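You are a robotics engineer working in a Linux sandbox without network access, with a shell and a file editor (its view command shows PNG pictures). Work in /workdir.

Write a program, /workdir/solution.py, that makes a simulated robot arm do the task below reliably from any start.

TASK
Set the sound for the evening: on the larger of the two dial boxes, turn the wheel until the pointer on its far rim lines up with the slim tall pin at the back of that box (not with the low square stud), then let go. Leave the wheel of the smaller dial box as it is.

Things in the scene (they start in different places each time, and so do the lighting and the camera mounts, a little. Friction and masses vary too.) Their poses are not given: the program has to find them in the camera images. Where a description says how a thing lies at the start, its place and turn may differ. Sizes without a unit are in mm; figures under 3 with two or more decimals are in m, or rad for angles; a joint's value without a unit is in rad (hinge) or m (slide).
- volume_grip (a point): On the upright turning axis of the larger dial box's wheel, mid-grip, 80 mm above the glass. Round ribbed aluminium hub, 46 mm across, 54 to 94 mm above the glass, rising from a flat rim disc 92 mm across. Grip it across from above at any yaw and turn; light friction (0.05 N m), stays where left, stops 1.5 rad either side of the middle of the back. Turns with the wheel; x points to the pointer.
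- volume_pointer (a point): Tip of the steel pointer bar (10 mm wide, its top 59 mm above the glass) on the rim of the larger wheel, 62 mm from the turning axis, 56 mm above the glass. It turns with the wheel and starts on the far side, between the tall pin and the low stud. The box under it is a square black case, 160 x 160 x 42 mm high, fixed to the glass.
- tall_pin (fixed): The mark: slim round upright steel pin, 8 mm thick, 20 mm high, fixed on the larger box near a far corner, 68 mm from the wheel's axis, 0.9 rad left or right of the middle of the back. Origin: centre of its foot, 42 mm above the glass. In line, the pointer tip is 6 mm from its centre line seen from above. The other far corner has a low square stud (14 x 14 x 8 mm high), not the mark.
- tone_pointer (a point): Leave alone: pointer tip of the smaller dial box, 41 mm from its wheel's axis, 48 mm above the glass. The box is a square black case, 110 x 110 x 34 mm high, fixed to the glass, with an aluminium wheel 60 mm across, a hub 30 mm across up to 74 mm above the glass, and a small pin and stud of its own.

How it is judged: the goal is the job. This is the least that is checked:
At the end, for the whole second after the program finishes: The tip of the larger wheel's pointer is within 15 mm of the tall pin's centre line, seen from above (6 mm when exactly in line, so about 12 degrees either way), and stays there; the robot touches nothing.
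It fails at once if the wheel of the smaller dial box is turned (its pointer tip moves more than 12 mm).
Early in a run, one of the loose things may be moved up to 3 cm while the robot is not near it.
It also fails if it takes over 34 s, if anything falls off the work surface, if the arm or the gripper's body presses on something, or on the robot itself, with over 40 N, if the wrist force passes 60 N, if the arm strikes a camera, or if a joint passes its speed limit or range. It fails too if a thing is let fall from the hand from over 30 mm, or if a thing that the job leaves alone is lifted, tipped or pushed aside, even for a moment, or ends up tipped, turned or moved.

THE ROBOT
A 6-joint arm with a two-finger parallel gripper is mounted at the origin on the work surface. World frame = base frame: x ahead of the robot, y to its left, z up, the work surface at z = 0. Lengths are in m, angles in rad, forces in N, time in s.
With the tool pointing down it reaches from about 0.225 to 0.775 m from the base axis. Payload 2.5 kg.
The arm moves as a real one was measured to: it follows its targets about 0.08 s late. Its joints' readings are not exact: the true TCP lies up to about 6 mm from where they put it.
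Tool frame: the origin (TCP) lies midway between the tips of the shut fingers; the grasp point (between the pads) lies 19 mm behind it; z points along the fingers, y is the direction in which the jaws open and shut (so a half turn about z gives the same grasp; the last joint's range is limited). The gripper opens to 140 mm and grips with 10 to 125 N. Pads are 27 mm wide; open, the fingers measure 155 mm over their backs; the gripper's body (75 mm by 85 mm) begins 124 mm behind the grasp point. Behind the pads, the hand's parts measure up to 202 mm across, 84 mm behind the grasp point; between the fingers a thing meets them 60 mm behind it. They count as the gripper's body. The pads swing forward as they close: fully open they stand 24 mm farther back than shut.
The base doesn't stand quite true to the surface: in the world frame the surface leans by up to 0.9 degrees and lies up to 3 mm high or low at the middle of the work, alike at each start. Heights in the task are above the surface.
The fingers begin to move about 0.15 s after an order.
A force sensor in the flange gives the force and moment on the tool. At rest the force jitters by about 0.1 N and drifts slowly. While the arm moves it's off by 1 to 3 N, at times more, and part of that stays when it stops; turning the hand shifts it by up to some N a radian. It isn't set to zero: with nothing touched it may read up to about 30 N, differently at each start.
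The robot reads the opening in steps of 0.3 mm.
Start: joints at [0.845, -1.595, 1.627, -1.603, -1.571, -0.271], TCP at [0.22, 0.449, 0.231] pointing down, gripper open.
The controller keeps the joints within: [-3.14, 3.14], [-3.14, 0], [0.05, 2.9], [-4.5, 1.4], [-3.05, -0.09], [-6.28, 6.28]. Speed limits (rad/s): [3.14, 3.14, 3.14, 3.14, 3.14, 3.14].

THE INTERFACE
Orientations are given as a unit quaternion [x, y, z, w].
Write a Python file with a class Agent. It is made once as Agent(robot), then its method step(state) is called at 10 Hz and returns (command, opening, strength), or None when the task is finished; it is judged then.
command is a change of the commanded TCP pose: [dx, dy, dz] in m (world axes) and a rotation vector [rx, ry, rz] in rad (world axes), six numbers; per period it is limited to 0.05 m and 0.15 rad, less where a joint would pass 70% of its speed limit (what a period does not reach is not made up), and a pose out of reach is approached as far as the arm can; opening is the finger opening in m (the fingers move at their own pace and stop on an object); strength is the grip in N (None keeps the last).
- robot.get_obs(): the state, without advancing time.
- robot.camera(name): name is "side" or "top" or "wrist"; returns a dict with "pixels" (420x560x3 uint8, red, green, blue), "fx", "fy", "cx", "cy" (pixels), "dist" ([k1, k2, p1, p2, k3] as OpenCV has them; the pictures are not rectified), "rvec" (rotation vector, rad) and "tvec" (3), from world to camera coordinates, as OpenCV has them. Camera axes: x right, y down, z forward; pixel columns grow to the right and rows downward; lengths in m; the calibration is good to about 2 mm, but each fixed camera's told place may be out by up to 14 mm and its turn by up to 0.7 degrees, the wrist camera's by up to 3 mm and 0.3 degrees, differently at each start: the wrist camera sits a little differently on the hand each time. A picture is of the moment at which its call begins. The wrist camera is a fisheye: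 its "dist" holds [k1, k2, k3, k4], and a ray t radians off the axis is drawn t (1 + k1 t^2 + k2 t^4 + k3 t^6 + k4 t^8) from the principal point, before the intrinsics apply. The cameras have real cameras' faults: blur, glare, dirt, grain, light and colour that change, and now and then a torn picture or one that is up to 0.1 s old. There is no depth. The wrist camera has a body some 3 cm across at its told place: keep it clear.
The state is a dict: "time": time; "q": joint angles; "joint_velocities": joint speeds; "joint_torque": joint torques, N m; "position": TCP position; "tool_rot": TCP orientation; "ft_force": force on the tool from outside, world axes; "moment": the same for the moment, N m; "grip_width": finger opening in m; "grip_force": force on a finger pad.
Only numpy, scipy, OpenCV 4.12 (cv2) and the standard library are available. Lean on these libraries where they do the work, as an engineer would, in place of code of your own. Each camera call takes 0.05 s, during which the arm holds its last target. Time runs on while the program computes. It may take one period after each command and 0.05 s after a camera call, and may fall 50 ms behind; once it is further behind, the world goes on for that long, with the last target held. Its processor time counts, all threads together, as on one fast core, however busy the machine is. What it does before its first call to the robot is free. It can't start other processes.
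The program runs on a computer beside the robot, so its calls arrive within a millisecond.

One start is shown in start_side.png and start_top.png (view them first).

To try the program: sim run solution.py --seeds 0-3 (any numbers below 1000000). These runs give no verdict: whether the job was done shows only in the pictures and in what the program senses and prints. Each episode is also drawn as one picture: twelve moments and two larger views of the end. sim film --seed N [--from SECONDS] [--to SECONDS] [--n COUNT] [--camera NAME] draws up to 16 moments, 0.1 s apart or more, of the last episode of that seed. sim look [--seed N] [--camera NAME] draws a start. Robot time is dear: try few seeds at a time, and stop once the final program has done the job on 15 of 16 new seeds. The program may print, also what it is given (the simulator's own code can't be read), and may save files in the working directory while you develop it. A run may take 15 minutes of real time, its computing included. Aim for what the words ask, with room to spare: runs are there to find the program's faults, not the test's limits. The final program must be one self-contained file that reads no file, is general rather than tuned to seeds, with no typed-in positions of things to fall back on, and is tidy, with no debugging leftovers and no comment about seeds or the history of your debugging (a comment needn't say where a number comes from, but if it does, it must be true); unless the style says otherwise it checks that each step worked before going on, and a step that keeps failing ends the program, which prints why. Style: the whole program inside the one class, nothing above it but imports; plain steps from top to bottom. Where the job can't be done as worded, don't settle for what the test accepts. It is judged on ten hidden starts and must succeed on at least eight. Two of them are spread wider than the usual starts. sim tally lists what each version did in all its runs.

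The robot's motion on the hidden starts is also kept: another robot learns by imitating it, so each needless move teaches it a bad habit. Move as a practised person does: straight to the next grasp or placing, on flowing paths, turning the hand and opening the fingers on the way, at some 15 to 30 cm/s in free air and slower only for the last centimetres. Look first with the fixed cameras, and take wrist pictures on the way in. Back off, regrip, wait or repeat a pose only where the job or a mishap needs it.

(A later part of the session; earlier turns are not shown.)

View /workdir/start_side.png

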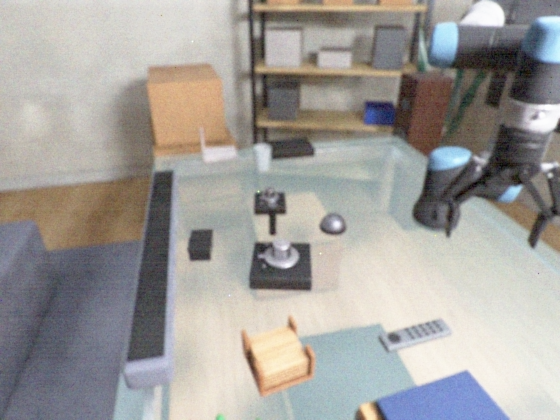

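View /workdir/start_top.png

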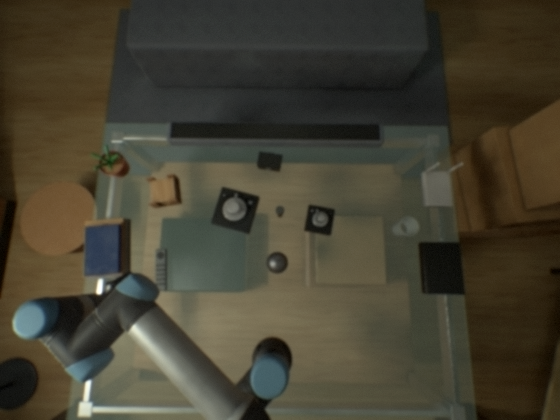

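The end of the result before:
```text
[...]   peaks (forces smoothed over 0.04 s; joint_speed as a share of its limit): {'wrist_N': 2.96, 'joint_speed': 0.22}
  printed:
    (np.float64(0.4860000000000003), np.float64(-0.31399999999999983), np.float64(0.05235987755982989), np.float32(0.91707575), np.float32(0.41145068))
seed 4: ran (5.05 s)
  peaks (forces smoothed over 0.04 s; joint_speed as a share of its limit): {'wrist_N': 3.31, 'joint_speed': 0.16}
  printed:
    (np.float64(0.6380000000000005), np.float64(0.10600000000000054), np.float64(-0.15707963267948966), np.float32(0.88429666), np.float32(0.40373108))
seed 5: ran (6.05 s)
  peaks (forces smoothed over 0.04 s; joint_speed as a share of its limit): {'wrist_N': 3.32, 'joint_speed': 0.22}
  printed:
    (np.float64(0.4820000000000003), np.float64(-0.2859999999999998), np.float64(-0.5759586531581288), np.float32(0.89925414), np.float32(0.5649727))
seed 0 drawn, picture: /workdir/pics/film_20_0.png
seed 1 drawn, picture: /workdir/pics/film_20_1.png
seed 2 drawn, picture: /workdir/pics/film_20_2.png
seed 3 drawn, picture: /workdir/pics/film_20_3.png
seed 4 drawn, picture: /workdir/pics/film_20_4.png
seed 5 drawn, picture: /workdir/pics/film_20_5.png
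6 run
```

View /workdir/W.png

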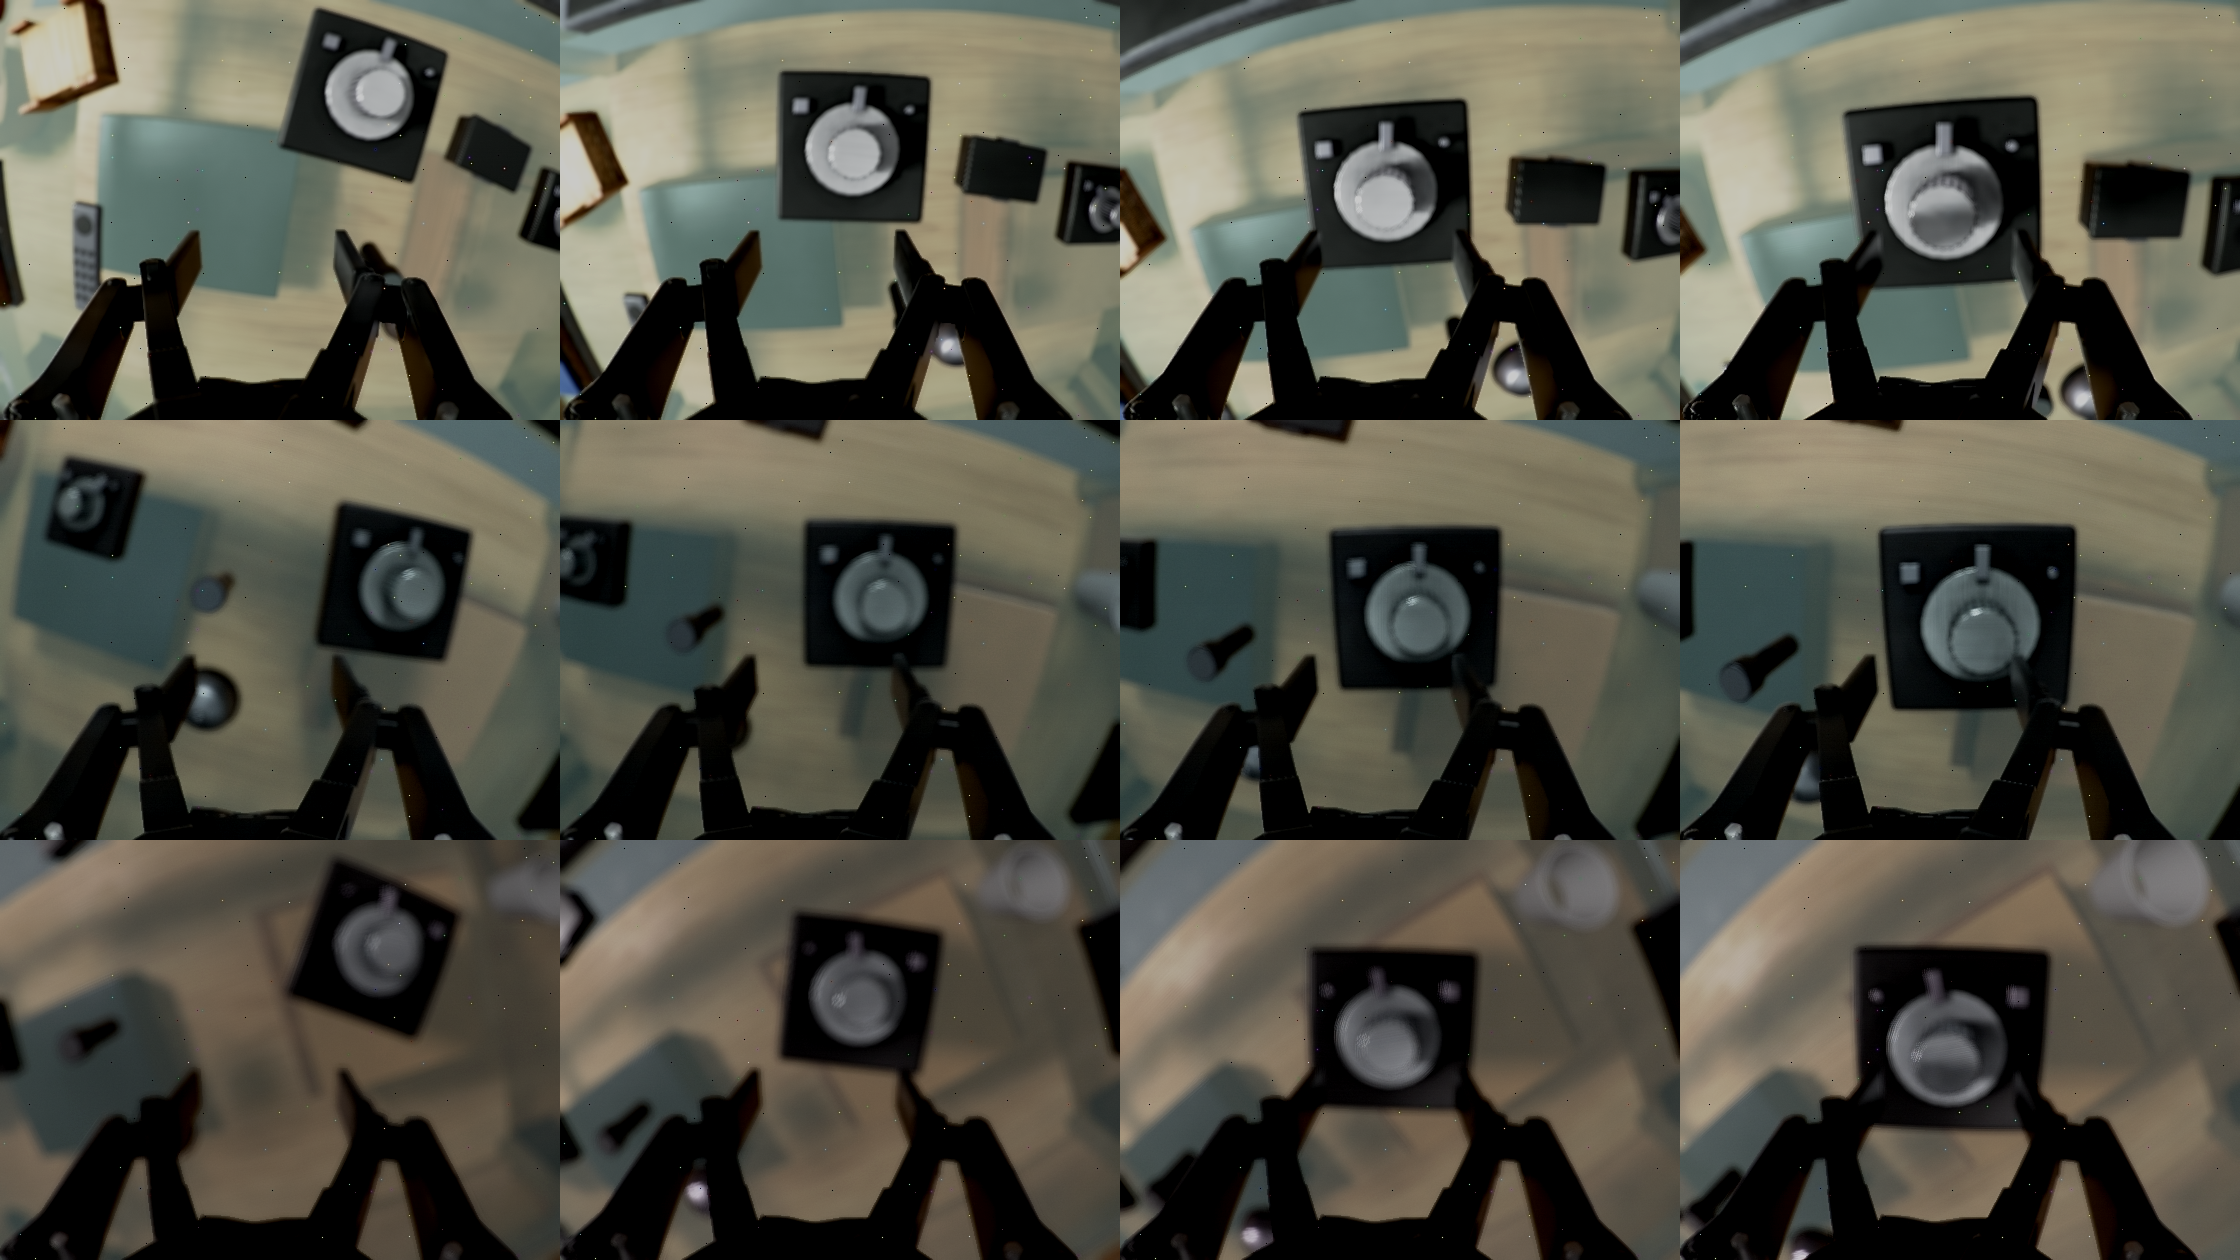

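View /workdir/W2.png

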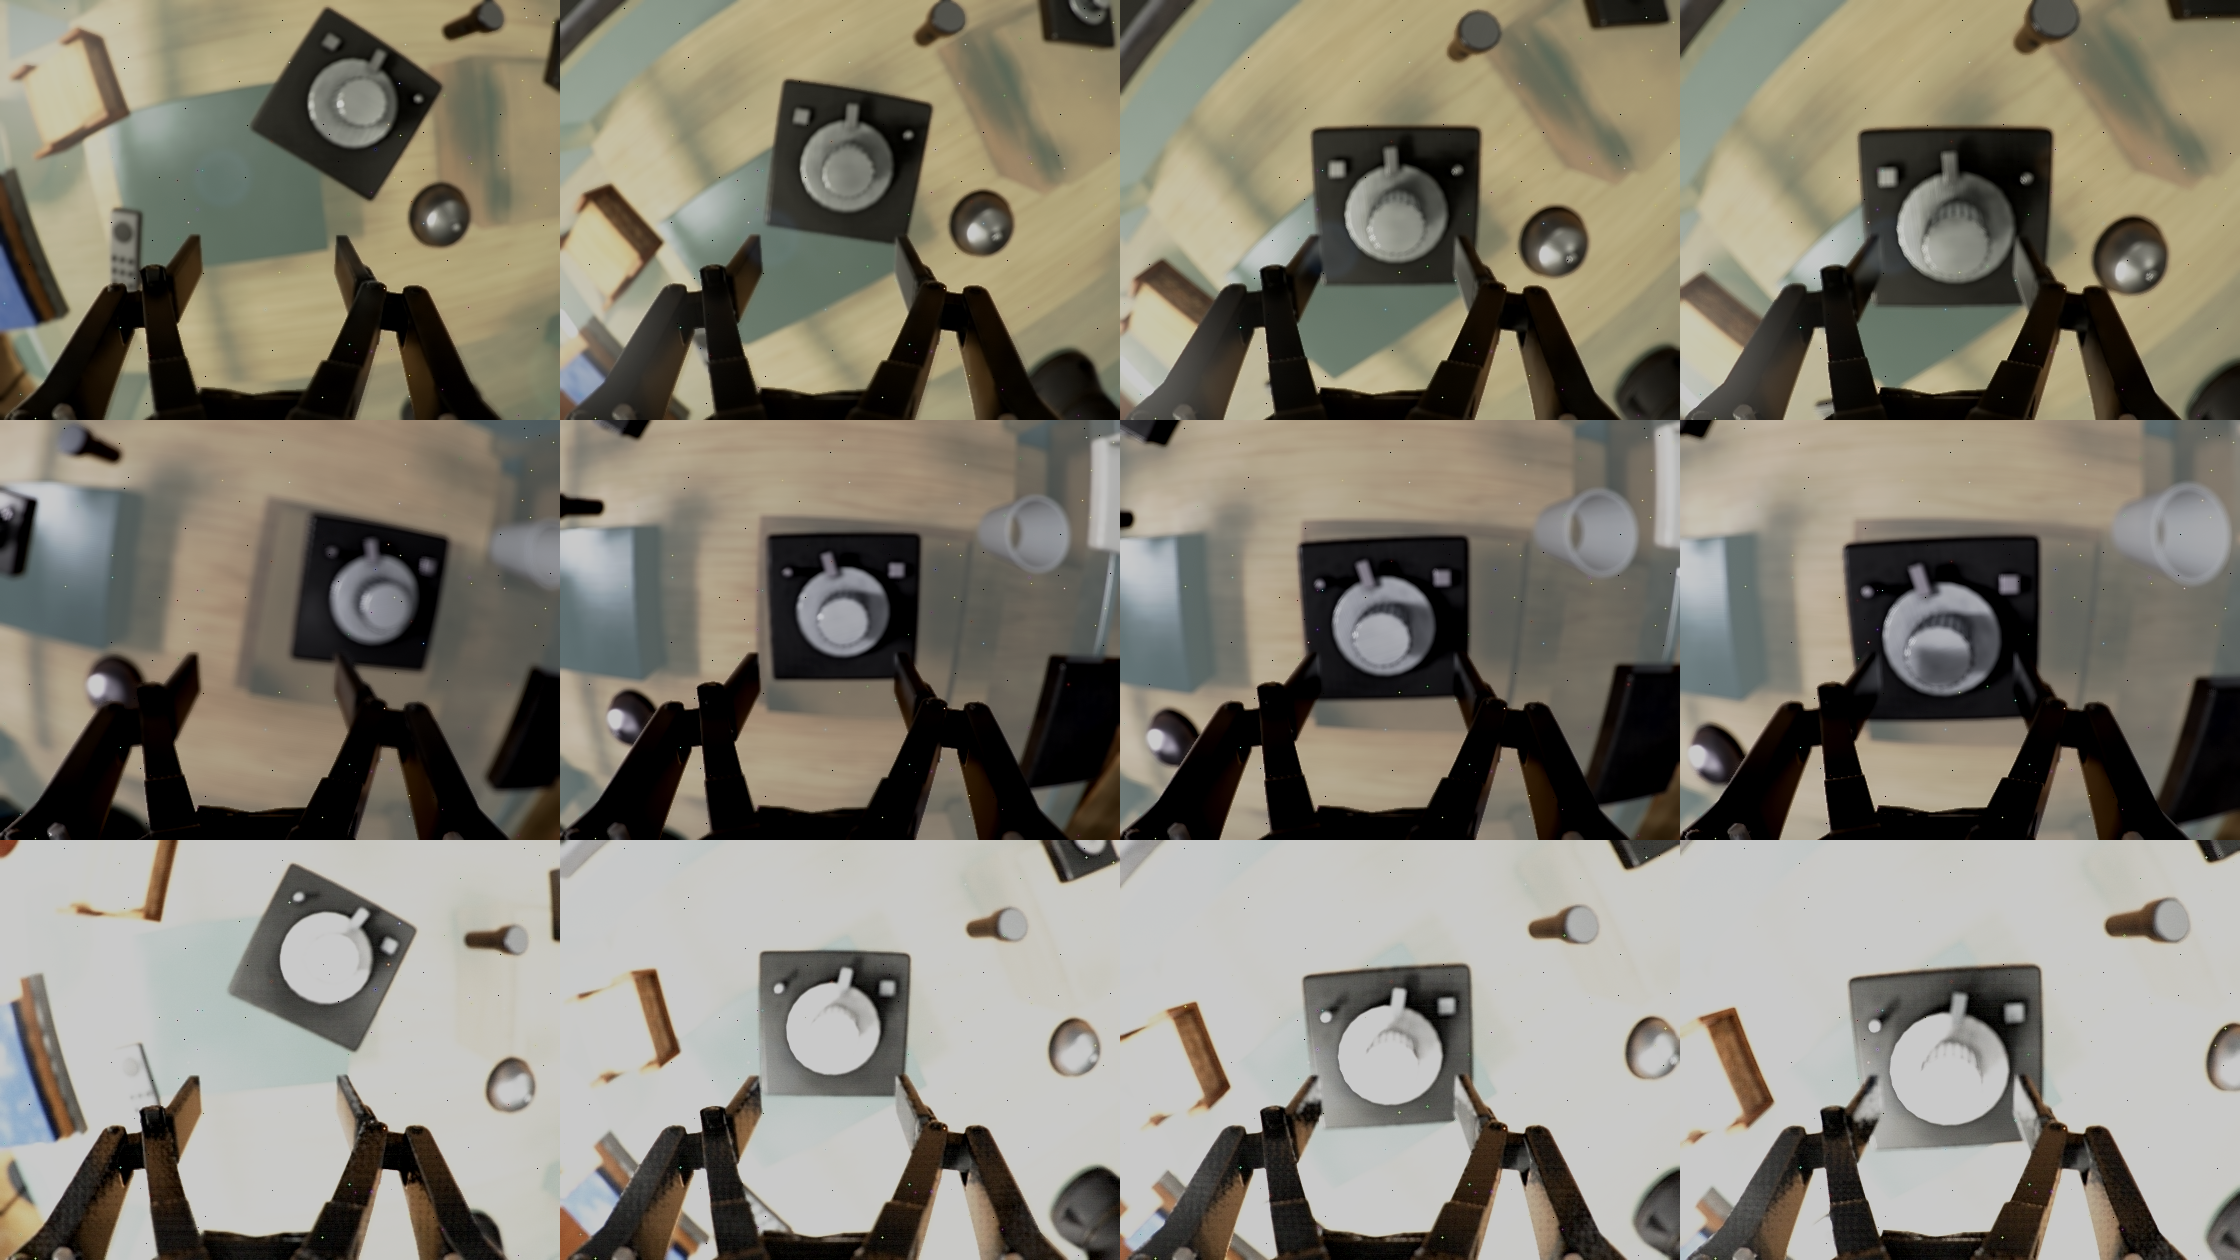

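```bash
cd /workdir; cat > solution.py <<'E'
import cv2
import numpy as np
from scipy.interpolate import BPoly
from scipy.ndimage import gaussian_filter1d
from scipy.optimize import least_squares
from scipy.spatial.transform import Rotation


class Agent:
    """Turns the wheel of the larger dial box until its pointer faces the tall pin.

    A box pose is [x, y, z, yaw]: the foot of the wheel's axis on the glass and
    the direction of the middle of the back. Pin and pointer angles are counted
    from that direction, anticlockwise seen from above.
    """

    # The larger dial box (m, rad)
    BOX_HALF, BOX_TOP = 0.080, 0.042
    RIM_RADIUS, RIM_TOP = 0.046, 0.054
    HUB_WIDTH = 0.046
    POINTER_TOP = 0.059
    MARK_RADIUS, MARK_ANGLE = 0.068, 0.9
    PIN_HALF, PIN_TOP = 0.004, 0.062
    STUD_HALF, STUD_TOP = 0.007, 0.050

    # The hand (s, m, rad, N)
    PERIOD = 0.1
    SPEED, ACCELERATION = 0.27, 0.6
    TURN_SPEED = 1.0
    GRIP_HEIGHT, CLEAR_HEIGHT = 0.067, 0.15
    OPEN, STRENGTH = 0.080, 15.0
    ALIGNED = 0.05
    TRIES = 3

    def __init__(self, robot):
        cv2.setNumThreads(1)
        self.robot = robot
        self.steps = self.job()

    def step(self, state):
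        self.state = state
        try:
            return next(self.steps, None)
        except RuntimeError as reason:
            print("Stopped:", reason)
            return None

    # ------------------------------------------------------------- the job

    def job(self):
        """Find the box, reach, grip, turn, let go, and check the result."""
        self.target = np.array(self.state["position"])
        self.attitude = Rotation.from_quat(self.state["tool_rot"])
        self.opening = self.state["grip_width"]

        yield from self.find_box()
        for _ in range(self.TRIES):
            yield from self.reach_hub()
            gripped = yield from self.grip_hub()
            if gripped:
                yield from self.turn_wheel()
            yield from self.let_go()
            error = yield from self.pointer_error()
            if abs(error) < 2 * self.ALIGNED:
                print(f"Done: the pointer is {np.degrees(error):+.1f} degrees from the pin.")
                return
        raise RuntimeError("the pointer could not be brought in line with the pin")

    def find_box(self):
        """Get a rough pose of the box from the top camera."""
        for _ in range(2 * self.TRIES):
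            view = self.picture("top")
            self.box, score = self.match_box(view, [0.52, 0, 0, 0], (0.42, 0.58), 1.3)
            if score > 0.6:
                return
            yield self.command()
        raise RuntimeError("the top camera does not show the larger dial box")

    def reach_hub(self):
        """Sweep over the table and down round the hub, steering by wrist pictures."""
        start, start_attitude, planned = self.target, self.attitude, self.grip_point()
        distance = np.linalg.norm((planned - start)[:2])
        above = np.r_[planned[:2], min(start[2], self.CLEAR_HEIGHT + distance)]
        lead_in = np.r_[planned[:2], (above[2] + planned[2]) / 2]
        path, to_go = self.timed_path([start, above, above, lead_in, planned])
        facing_back = Rotation.from_euler("xz", [np.pi, self.box[3]])
        swing = (facing_back * start_attitude.inv()).as_rotvec()
        swing_length = max(to_go[0] - 0.12, 0.7 * to_go[0])

        self.opening = self.OPEN
        sightings, shift = [], np.zeros(3)
        picture_at = [0.21, 0.15, 0.105, 0.07]
        for point, left in zip(path, to_go):
            if picture_at and left < picture_at[0]:
                picture_at.pop(0)
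                self.sight(sightings)
            if left < 0.05:
                yield from self.confirm(sightings)
            shift += self.limited(0.6 * (self.grip_point() - planned - shift), 0.008)
            share = self.ease((to_go[0] - left) / swing_length)
            yield self.command(point + shift, Rotation.from_rotvec(share * swing) * start_attitude)
            if left < 0.05 and self.state["ft_force"][2] - free_force > 15:
                yield from self.rise()
                raise RuntimeError("the fingers met something on the way down")
            if left >= 0.05:
                free_force = self.state["ft_force"][2]

    def grip_hub(self):
        """Close on the hub, giving way sideways so that it ends up centred."""
        self.opening = self.HUB_WIDTH - 0.015
        yield self.command()
        yield self.command()
        self.free_force = np.array(self.state["ft_force"])
        for _ in range(20):
            width = self.state["grip_width"]
            yield self.command(self.target + self.give_way())
            still = abs(self.state["grip_width"] - width) < 0.0005
            if still and self.state["grip_force"] > 0.4 * self.STRENGTH:
                return abs(width - self.HUB_WIDTH) < 0.006
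        return False

    def turn_wheel(self):
        """Turn the pointer to the pin, and trim if the wrist camera shows a miss."""
        error = self.pointer - self.pin
        for _ in range(self.TRIES):
            start = self.attitude
            count = max(3, int(np.ceil(1.5 * abs(error) / (self.TURN_SPEED * self.PERIOD))))
            for share in self.ease(np.arange(1, count + 2) / count):
                attitude = Rotation.from_euler("z", -share * error) * start
                yield self.command(self.target + self.give_way(), attitude)
            error = yield from self.pointer_error()
            if abs(error) < self.ALIGNED:
                return

    def let_go(self):
        """Open the fingers, then lift them clear of the hub."""
        self.opening = self.OPEN
        for _ in range(15):
            yield self.command()
            if self.state["grip_width"] > self.HUB_WIDTH + 0.012:
                yield from self.rise()
                return
        raise RuntimeError("the fingers did not open")

    def rise(self):
        path, _ = self.timed_path([self.target, np.r_[self.target[:2], self.CLEAR_HEIGHT]])
        for point in path:
            yield self.command(point)

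    # -------------------------------------------------------------- motion

    def command(self, target=None, attitude=None):
        """The order that takes the commanded pose to the given one (default: hold)."""
        target = self.target if target is None else target
        attitude = self.attitude if attitude is None else attitude
        move = self.limited(target - self.target, 0.04)
        turn = self.limited((attitude * self.attitude.inv()).as_rotvec(), 0.14)
        self.target = self.target + move
        self.attitude = Rotation.from_rotvec(turn) * self.attitude
        return np.r_[move, turn], self.opening, self.STRENGTH

    def timed_path(self, controls):
        """One point a period along a Bezier curve, and the length left at each."""
        points = BPoly(np.array(controls)[:, None], [0, 1])(np.linspace(0, 1, 200))
        along = np.r_[0, np.cumsum(np.linalg.norm(np.diff(points, axis=0), axis=1))]
        stops, done, speed = [], 0.0, 0.0
        while done < along[-1]:
            braking = np.sqrt(0.5 * self.ACCELERATION * (along[-1] - done))
            speed = min(self.SPEED, speed + self.ACCELERATION * self.PERIOD, braking)
            done = min(done + speed * self.PERIOD, along[-1])
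            stops.append(done)
        path = np.column_stack([np.interp(stops, along, axis) for axis in points.T])
        return path, along[-1] - np.array(stops)

    def grip_point(self):
        return self.box[:3] + [0, 0, self.GRIP_HEIGHT]

    def give_way(self):
        """A small step along the force that the hub puts on the hand."""
        force = self.state["ft_force"] - self.free_force
        excess = force - self.limited(force, 4.0)
        return self.limited(0.00005 * excess, 0.001)

    @staticmethod
    def limited(vector, length):
        return vector * min(1.0, length / max(np.linalg.norm(vector), 1e-9))

    @staticmethod
    def ease(share):
        share = np.clip(share, 0, 1)
        return share * share * (3 - 2 * share)

    # -------------------------------------------------------------- seeing

    def sight(self, sightings):
        """Add a wrist reading; adopt the mean of the latest readings that agree."""
        reading = self.read_dial(self.picture("wrist"))
        if reading is None:
            return
        sightings.append(reading)
        agreed = self.agreeing(sightings)
        if len(agreed) or len(sightings) == 1:
            mean = np.mean(agreed, axis=0) if len(agreed) else reading
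            self.box, self.pin, self.pointer = mean[:4], mean[4], mean[5]

    @staticmethod
    def agreeing(sightings):
        """The newest reading borne out by another, with those that bear it out."""
        recent = np.array(sightings[-4:])
        for reading in recent[::-1]:
            close = np.all(abs(recent - reading) < [0.003, 0.003, 0.006, 0.05, 0.1, 0.06], axis=1)
            if close.sum() > 1:
                return recent[close]
        return []

    def confirm(self, sightings):
        """Wait above the hub, looking again, only while no two readings agree."""
        for _ in range(4 * self.TRIES):
            if len(self.agreeing(sightings)):
                return
            yield self.command()
            self.sight(sightings)
        raise RuntimeError("the wrist camera gives no steady reading of the dial")

    def pointer_error(self):
        """Angle from pin to pointer; a miss counts only if two pictures show it."""
        errors = []
        for _ in range(4 * self.TRIES):
            view = self.picture("wrist")
            box = self.fit_box(view, self.box)
            pointer = None if box is None else self.find_pointer(view, box)
            if pointer is not None:
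                error = pointer - self.pin
                if abs(error) < self.ALIGNED or any(abs(error - e) < 0.02 for e in errors):
                    return error
                errors.append(error)
            yield self.command()
        if self.opening < self.OPEN:
            yield from self.let_go()
        raise RuntimeError("the wrist camera does not show the pointer")

    def read_dial(self, view):
        """[x, y, z, yaw, pin angle, pointer angle] from one picture, or None."""
        rough, score = self.match_box(view, self.box, (0.16, 0.16), 0.25)
        box = self.fit_box(view, rough) if score > 0.45 else None
        if box is None:
            return None
        options = [(box + [0, 0, 0, quarter * np.pi / 2], side * self.MARK_ANGLE)
                   for quarter in (-1, 0, 1) for side in (-1, 1)]
        scores = np.array([self.marks_score(view, *option) for option in options])
        box, pin = options[scores.argmax()]
        second, best = np.sort(scores)[-2:]
        pointer = self.find_pointer(view, box)
        if best < 0.5 or best - second < 0.08 or pointer is None:
            return None
        return np.r_[box, pin, pointer]

    def match_box(self, view, guess, half_size, yaw_range):
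        """Search a map of the plane of the box's top for the black square and its wheel."""
        cell, reach = 0.004, 25
        xs = guess[0] + np.arange(-half_size[0], half_size[0], cell)
        ys = guess[1] + np.arange(-half_size[1], half_size[1], cell)
        plane = self.sample(view, np.zeros(4), *np.meshgrid(xs, ys), guess[2] + self.BOX_TOP)
        plane = np.log(plane + 10)
        x, y = np.meshgrid(*[np.arange(-reach, reach + 1) * cell] * 2)
        best_score, best_box = -1.0, None
        for yaw in guess[3] + np.arange(-yaw_range, yaw_range + 0.01, 0.1):
            u, v = x * np.cos(yaw) + y * np.sin(yaw), y * np.cos(yaw) - x * np.sin(yaw)
            to_mark = np.hypot(u - self.MARK_RADIUS * np.cos(self.MARK_ANGLE),
                               abs(v) - self.MARK_RADIUS * np.sin(self.MARK_ANGLE))
            bright = ((np.maximum(abs(u), abs(v)) > self.BOX_HALF)
                      | (np.hypot(u, v) < self.RIM_RADIUS) | (to_mark < self.STUD_HALF))
            template = cv2.GaussianBlur(bright.astype(np.float32), (0, 0), 1)
            scores = cv2.matchTemplate(plane, template, cv2.TM_CCOEFF_NORMED)
            _, score, _, (column, row) = cv2.minMaxLoc(scores)
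            if score > best_score:
                best_score = score
                best_box = np.array([xs[column + reach], ys[row + reach], guess[2], yaw])
        return best_box, best_score

    def fit_box(self, view, box):
        """Refine a box pose on the edges of the case and of the rim disc, or None."""
        # Outline points in the box frame, with normals that run from black to bright.
        angles = np.linspace(-np.pi, np.pi, 48, endpoint=False)
        radial = np.column_stack([np.cos(angles), np.sin(angles), 0 * angles])
        points, normals = [radial * self.RIM_RADIUS + [0, 0, self.RIM_TOP]], [-radial]
        eye = Rotation.from_rotvec(view["rvec"]).inv().apply(-view["tvec"])
        eye = Rotation.from_euler("z", -box[3]).apply(eye - box[:3])
        for normal in radial[::12]:
            height = self.BOX_TOP if eye @ normal < self.BOX_HALF else 0.0
            edge = np.outer(np.linspace(-0.065, 0.065, 16), np.cross([0, 0, 1], normal))
            points.append(edge + normal * self.BOX_HALF + [0, 0, height])
            normals.append(np.tile(normal, (len(edge), 1)))
        points, normals = np.vstack(points), np.vstack(normals)

        for search in (0.010, 0.004):
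            offsets = np.arange(-search, search + 1e-6, 0.0005)
            lines = points[:, None] + offsets[:, None] * normals[:, None]
            profiles = self.sample(view, box, *np.moveaxis(lines, -1, 0))
            slopes = gaussian_filter1d(profiles, 2, axis=1, order=1, mode="nearest")
            peaks, strength = slopes.argmax(axis=1), slopes.max(axis=1)
            found = ((strength > max(0.3 * np.median(strength), 0.5))
                     & (peaks > 0) & (peaks < len(offsets) - 1))
            if found.sum() < 50:
                return None
            seen = self.project(view, box, lines[found, peaks[found]])
            across = self.project(view, box, lines[found, peaks[found] + 1]) - seen
            across /= np.linalg.norm(across, axis=1, keepdims=True)

            def misfit(guess):
                # The fifth unknown is how far blur spreads bright into black, in pixels.
                drawn = self.project(view, guess[:4], points[found])
                return np.sum((drawn - seen) * across, axis=1) - guess[4]

            fit = least_squares(misfit, np.r_[box, 0], loss="cauchy", f_scale=0.7, max_nfev=12,
                                x_scale=[0.001, 0.001, 0.003, 0.01, 1])
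            box = fit.x[:4]
        return box if np.sum(abs(fit.fun) < 1.2) >= 55 else None

    def marks_score(self, view, box, pin):
        """How well a round pin at this angle and a square stud opposite match the picture."""
        u, v = np.meshgrid(*[np.arange(-12, 13) * 0.001] * 2)
        marks = ((pin, self.PIN_TOP, np.hypot(u, v) <= self.PIN_HALF),
                 (-pin, self.STUD_TOP, np.maximum(abs(u), abs(v)) < self.STUD_HALF))
        score = 0.0
        for angle, height, shape in marks:
            patch = self.sample(view, box, u + self.MARK_RADIUS * np.cos(angle),
                                v + self.MARK_RADIUS * np.sin(angle), height)
            template = cv2.GaussianBlur(shape.astype(np.float32), (0, 0), 1.2)[2:-2, 2:-2]
            score += cv2.matchTemplate(patch, template, cv2.TM_CCOEFF_NORMED).max() / 2
        return score

    def find_pointer(self, view, box):
        """The angle of the bright bar that sticks out beyond the rim, or None."""
        angles, radii = np.arange(-1.8, 1.8, 0.005), np.linspace(0.050, 0.057, 8)[:, None]
        ring = self.sample(view, box, radii * np.cos(angles), radii * np.sin(angles),
                           self.POINTER_TOP).mean(axis=0)
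        bar = (abs(np.arange(-40, 41)) <= 19).astype(np.float32)
        bar = gaussian_filter1d(bar, 4)
        response = np.correlate(ring, bar - bar.mean(), "valid")
        peak = response.argmax()
        likeness = np.corrcoef(ring[peak:peak + len(bar)], bar)[0, 1]
        return angles[peak + len(bar) // 2] if likeness > 0.7 else None

    def picture(self, name):
        view = dict(self.robot.camera(name), fisheye=name == "wrist")
        grey = cv2.cvtColor(view["pixels"], cv2.COLOR_RGB2GRAY)
        view["grey"] = cv2.medianBlur(grey, 3).astype(np.float32)
        return view

    def sample(self, view, box, x, y, z):
        """Brightness at a grid of points given in the box frame."""
        points = np.stack(np.broadcast_arrays(x, y, z), axis=-1)
        pixels = self.project(view, box, points.reshape(-1, 3))
        pixels = pixels.reshape(*points.shape[:2], 2).astype(np.float32)
        return cv2.remap(view["grey"], pixels, None, cv2.INTER_LINEAR,
                         borderMode=cv2.BORDER_REPLICATE)

    @staticmethod
    def project(view, box, points):
        """Pixels of points given in the box frame."""
        world = Rotation.from_euler("z", box[3]).apply(points) + box[:3]
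        matrix = np.array([[view["fx"], 0, view["cx"]], [0, view["fy"], view["cy"]], [0, 0, 1]])
        project = cv2.fisheye.projectPoints if view["fisheye"] else cv2.projectPoints
        pixels, _ = project(world[:, None], view["rvec"], view["tvec"], matrix, view["dist"][:5])
        return pixels[:, 0]
E
cat > off.py <<'E'
import pickle,glob,cv2,numpy as np,time
from solution import Agent
np.set_printoptions(precision=4,suppress=True,linewidth=160)
class Rb:
    def camera(s,n): return s.c
r=Rb();a=Agent(r)
for f in sorted(glob.glob('d/p*.pkl')):
    st,c=pickle.load(open(f,'rb'));r.c=c['top'][0];t=time.process_time()
    print(*a.match_box(a.picture('top'),[0.52, 0, 0, 0], (0.42, 0.58), 1.3),round(time.process_time()-t,3))
for f in sorted(glob.glob('d/w*.pkl')):
    c,log=pickle.load(open(f,'rb'));print(f,np.array(c))
    for st,cam in log:
        a.box=np.array([c[0],c[1],0,c[2]]);r.c=cam;t=time.process_time()
        v=a.picture('wrist');o=a.read_dial(v);t=time.process_time()-t
        print(' ',st['position'],o,round(t,3),o is not None and np.array([a.match_box(v,a.box,(.16,.16),.25)[1],a.marks_score(v,o[:4],o[4]),a.marks_score(v,o[:4],-o[4])]))
E
OMP_NUM_THREADS=1 python3 off.py
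```

```text
[ 0.468  0.26   0.    -0.5  ] 0.6959603428840637 0.043
[ 0.636  0.104  0.    -0.1  ] 0.8845407962799072 0.037
[ 0.548 -0.132  0.     0.2  ] 0.8646979928016663 0.038
[ 0.484 -0.284  0.    -0.6  ] 0.9103099703788757 0.037
[0.508 0.192 0.    0.   ] 0.8402448892593384 0.037
[ 0.416 -0.176  0.    -0.2  ] 0.9290096759796143 0.037
[ 0.608  0.16   0.    -0.2  ] 0.8738973736763 0.037
[ 0.528  0.136  0.    -0.7  ] 0.8766183853149414 0.038
[ 0.488 -0.316  0.     0.1  ] 0.928238034248352 0.037
[0.476 0.264 0.    0.   ] 0.844456136226654 0.037
[ 0.6   -0.232  0.    -0.2  ] 0.9154382944107056 0.037
[ 0.5    0.228  0.    -0.5  ] 0.7709646821022034 0.038
d/w20235.pkl [ 0.638   0.106  -0.1571  0.8843  0.4037]
  [0.4971 0.2219 0.204 ] [ 0.6594  0.1072 -0.0075 -0.0831 -0.9    -0.115 ] 0.023 [0.8554 0.7879 0.417 ]
  [0.5335 0.192  0.2005] [ 0.6586  0.1083 -0.0024 -0.0922 -0.9    -0.1   ] 0.017 [0.8751 0.9259 0.5302]
  [0.5698 0.1622 0.1969] [ 0.6578  0.1075 -0.0028 -0.0938 -0.9    -0.09  ] 0.018 [0.8705 0.9387 0.6525]
  [0.6062 0.1323 0.1934] [ 0.657   0.1069 -0.0027 -0.0925 -0.9    -0.085 ] 0.018 [0.8376 0.955  0.6898]
  [0.6381 0.1058 0.1749] [ 0.6561  0.1061 -0.0036 -0.0908 -0.9    -0.065 ] 0.018 [0.722  0.9613 0.6864]
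  [0.6381 0.106  0.1511] [ 0.6558  0.1062 -0.0037 -0.0905 -0.9    -0.07  ] 0.018 [0.7105 0.9623 0.6858]
  [0.6381 0.106  0.1271] [ 0.6558  0.1061 -0.0027 -0.0915 -0.9    -0.07  ] 0.018 [0.688  0.9651 0.6766]
  [0.638 0.106 0.106] [ 0.656   0.1057 -0.0024 -0.0909 -0.9    -0.065 ] 0.018 [0.6429 0.9611 0.6599]
d/w2416.pkl [ 0.546  -0.13    0.1571  0.8652  0.4658]
  [0.4674 0.0098 0.2   ] [ 0.5692 -0.1539 -0.0015  0.1718 -0.9    -0.04  ] 0.018 [0.8575 0.533  0.3671]
  [ 0.4908 -0.0315  0.1971] [ 0.5684 -0.1539 -0.0014  0.167  -0.9    -0.03  ] 0.018 [0.883  0.8073 0.5655]
  [ 0.5141 -0.0729  0.1943] [ 0.5675 -0.1533 -0.0001  0.1755 -0.9    -0.04  ] 0.018 [0.8973 0.9158 0.6597]
  [ 0.5374 -0.1143  0.1913] [ 0.5667 -0.1526  0.0015  0.1754 -0.9    -0.045 ] 0.016 [0.8773 0.9434 0.7137]
  [ 0.5461 -0.1302  0.175 ] [ 0.564  -0.1524 -0.0032  0.1767 -0.9    -0.045 ] 0.018 [0.8374 0.9448 0.7103]
  [ 0.5461 -0.1301  0.1511] [ 0.5647 -0.153  -0.0028  0.1806 -0.9    -0.035 ] 0.018 [0.8078 0.9599 0.7003]
  [ 0.5461 -0.1301  0.1271] [ 0.5645 -0.153  -0.0023  0.1765 -0.9    -0.03  ] 0.017 [0.7658 0.9729 0.6603]
  [ 0.546 -0.13   0.106] [ 0.5647 -0.153  -0.0018  0.1749 -0.9    -0.03  ] 0.018 [0.7224 0.9723 0.6414]
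d/w3716.pkl [ 0.482  -0.286  -0.576   0.8993  0.565 ]
  [ 0.4205 -0.1132  0.1998] [ 0.4975 -0.2914  0.0008 -0.6481  0.9     0.195 ] 0.018 [0.9033 0.735  0.5132]
  [ 0.4365 -0.1577  0.1974] [ 0.4956 -0.295  -0.0051 -0.6163  0.9     0.215 ] 0.019 [0.9057 0.7955 0.6115]
  [ 0.4524 -0.2023  0.1949] None 0.018 False
  [ 0.4682 -0.2469  0.1924] [ 0.4927 -0.2943 -0.0019 -0.6132  0.9     0.24  ] 0.018 [0.9015 0.8614 0.7213]
  [ 0.482  -0.2862  0.1749] [ 0.4922 -0.292  -0.006  -0.607   0.9     0.21  ] 0.018 [0.8592 0.857  0.7426]
  [ 0.4821 -0.2861  0.1511] [ 0.4925 -0.2921 -0.005  -0.6126  0.9     0.22  ] 0.017 [0.8531 0.8831 0.725 ]
  [ 0.4821 -0.2861  0.1271] [ 0.4926 -0.2921 -0.004  -0.6017  0.9     0.205 ] 0.017 [0.8456 0.9111 0.74  ]
  [ 0.482 -0.286  0.106] [ 0.4928 -0.2937 -0.0012 -0.6099  0.9     0.235 ] 0.018 [0.8266 0.9362 0.606 ]
d/w673.pkl [ 0.526   0.134  -0.6807  0.8757  0.4027]
  [0.4011 0.2628 0.2068] [ 0.5228  0.1301 -0.0062 -0.6817 -0.9     0.05  ] 0.017 [0.8711 0.935  0.5014]
  [0.4334 0.2296 0.2026] [ 0.5212  0.1315 -0.003  -0.6807 -0.9     0.055 ] 0.017 [0.8755 0.9579 0.5957]
  [0.4656 0.1964 0.1983] [ 0.5207  0.1317 -0.0033 -0.6785 -0.9     0.055 ] 0.017 [0.8656 0.9646 0.6349]
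  [0.4978 0.1633 0.1939] [ 0.5203  0.1318 -0.0027 -0.6786 -0.9     0.065 ] 0.017 [0.8254 0.9628 0.6778]
  [0.5262 0.1339 0.175 ] [ 0.5196  0.1318 -0.0029 -0.675  -0.9     0.075 ] 0.018 [0.7611 0.9633 0.7006]
  [0.5261 0.134  0.1511] [ 0.5193  0.1319 -0.0029 -0.6755 -0.9     0.08  ] 0.017 [0.7547 0.9637 0.7024]
  [0.5261 0.134  0.1271] [ 0.5193  0.1321 -0.0024 -0.6738 -0.9     0.075 ] 0.017 [0.7246 0.9703 0.6906]
  [0.526 0.134 0.106] [ 0.519   0.1321 -0.0024 -0.6779 -0.9     0.08  ] 0.017 [0.7128 0.9606 0.6798]
d/w8047.pkl [ 0.486  -0.314   0.0524  0.9171  0.4115]
  [ 0.4333 -0.1623  0.1983] [ 0.4943 -0.3099 -0.0006  0.0814  0.9     0.275 ] 0.019 [0.8883 0.8969 0.6415]
  [ 0.449  -0.2072  0.196 ] [ 0.492  -0.3106 -0.0025  0.0767  0.9     0.275 ] 0.017 [0.869  0.9065 0.6861]
  [ 0.4646 -0.2521  0.1936] [ 0.4913 -0.3097 -0.0012  0.0821  0.9     0.27  ] 0.017 [0.8436 0.9149 0.7501]
  [ 0.4803 -0.297   0.1912] [ 0.4906 -0.3097 -0.0018  0.0785  0.9     0.29  ] 0.018 [0.7732 0.9569 0.6109]
  [ 0.4861 -0.3142  0.175 ] [ 0.4902 -0.309  -0.0008  0.0805  0.9     0.29  ] 0.018 [0.7191 0.9531 0.5762]
  [ 0.4861 -0.3141  0.1511] [ 0.4902 -0.309  -0.0005  0.0784  0.9     0.295 ] 0.017 [0.7009 0.9517 0.5706]
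  [ 0.4861 -0.3141  0.1271] [ 0.4902 -0.3091  0.0002  0.082   0.9     0.295 ] 0.017 [0.667  0.9596 0.5597]
  [ 0.486 -0.314  0.106] [ 0.4901 -0.3093 -0.0001  0.0828  0.9     0.3   ] 0.017 [0.6191 0.9519 0.5233]
d/w8970.pkl [ 0.498   0.226  -0.576   0.7723  0.445 ]
  [0.3806 0.3204 0.2074] [ 0.4956  0.2293 -0.0038 -0.5306  0.9    -0.21  ] 0.017 [0.8604 0.9439 0.6519]
  [0.4154 0.2925 0.2024] [ 0.4951  0.2293 -0.0029 -0.5235  0.9    -0.215 ] 0.016 [0.8789 0.9394 0.7073]
  [0.4502 0.2646 0.1972] [ 0.4947  0.2292 -0.0014 -0.5169  0.9    -0.215 ] 0.016 [0.8504 0.9459 0.693 ]
  [0.485  0.2367 0.1921] [ 0.4944  0.2287 -0.0003 -0.5128  0.9    -0.21  ] 0.017 [0.7707 0.9143 0.6785]
  [0.4982 0.2259 0.175 ] [ 0.4939  0.2285 -0.0008 -0.5134  0.9    -0.205 ] 0.017 [0.6916 0.8872 0.5877]
  [0.4981 0.226  0.1511] [ 0.4936  0.2286 -0.0004 -0.5127  0.9    -0.21  ] 0.017 [0.6718 0.8766 0.6002]
  [0.4981 0.226  0.1271] [ 0.4932  0.2285 -0.0004 -0.5117  0.9    -0.21  ] 0.018 [0.6426 0.8551 0.5981]
  [0.498 0.226 0.106] [ 0.493   0.2284 -0.0007 -0.5141  0.9    -0.21  ] 0.016 [0.608  0.8338 0.5279]
```

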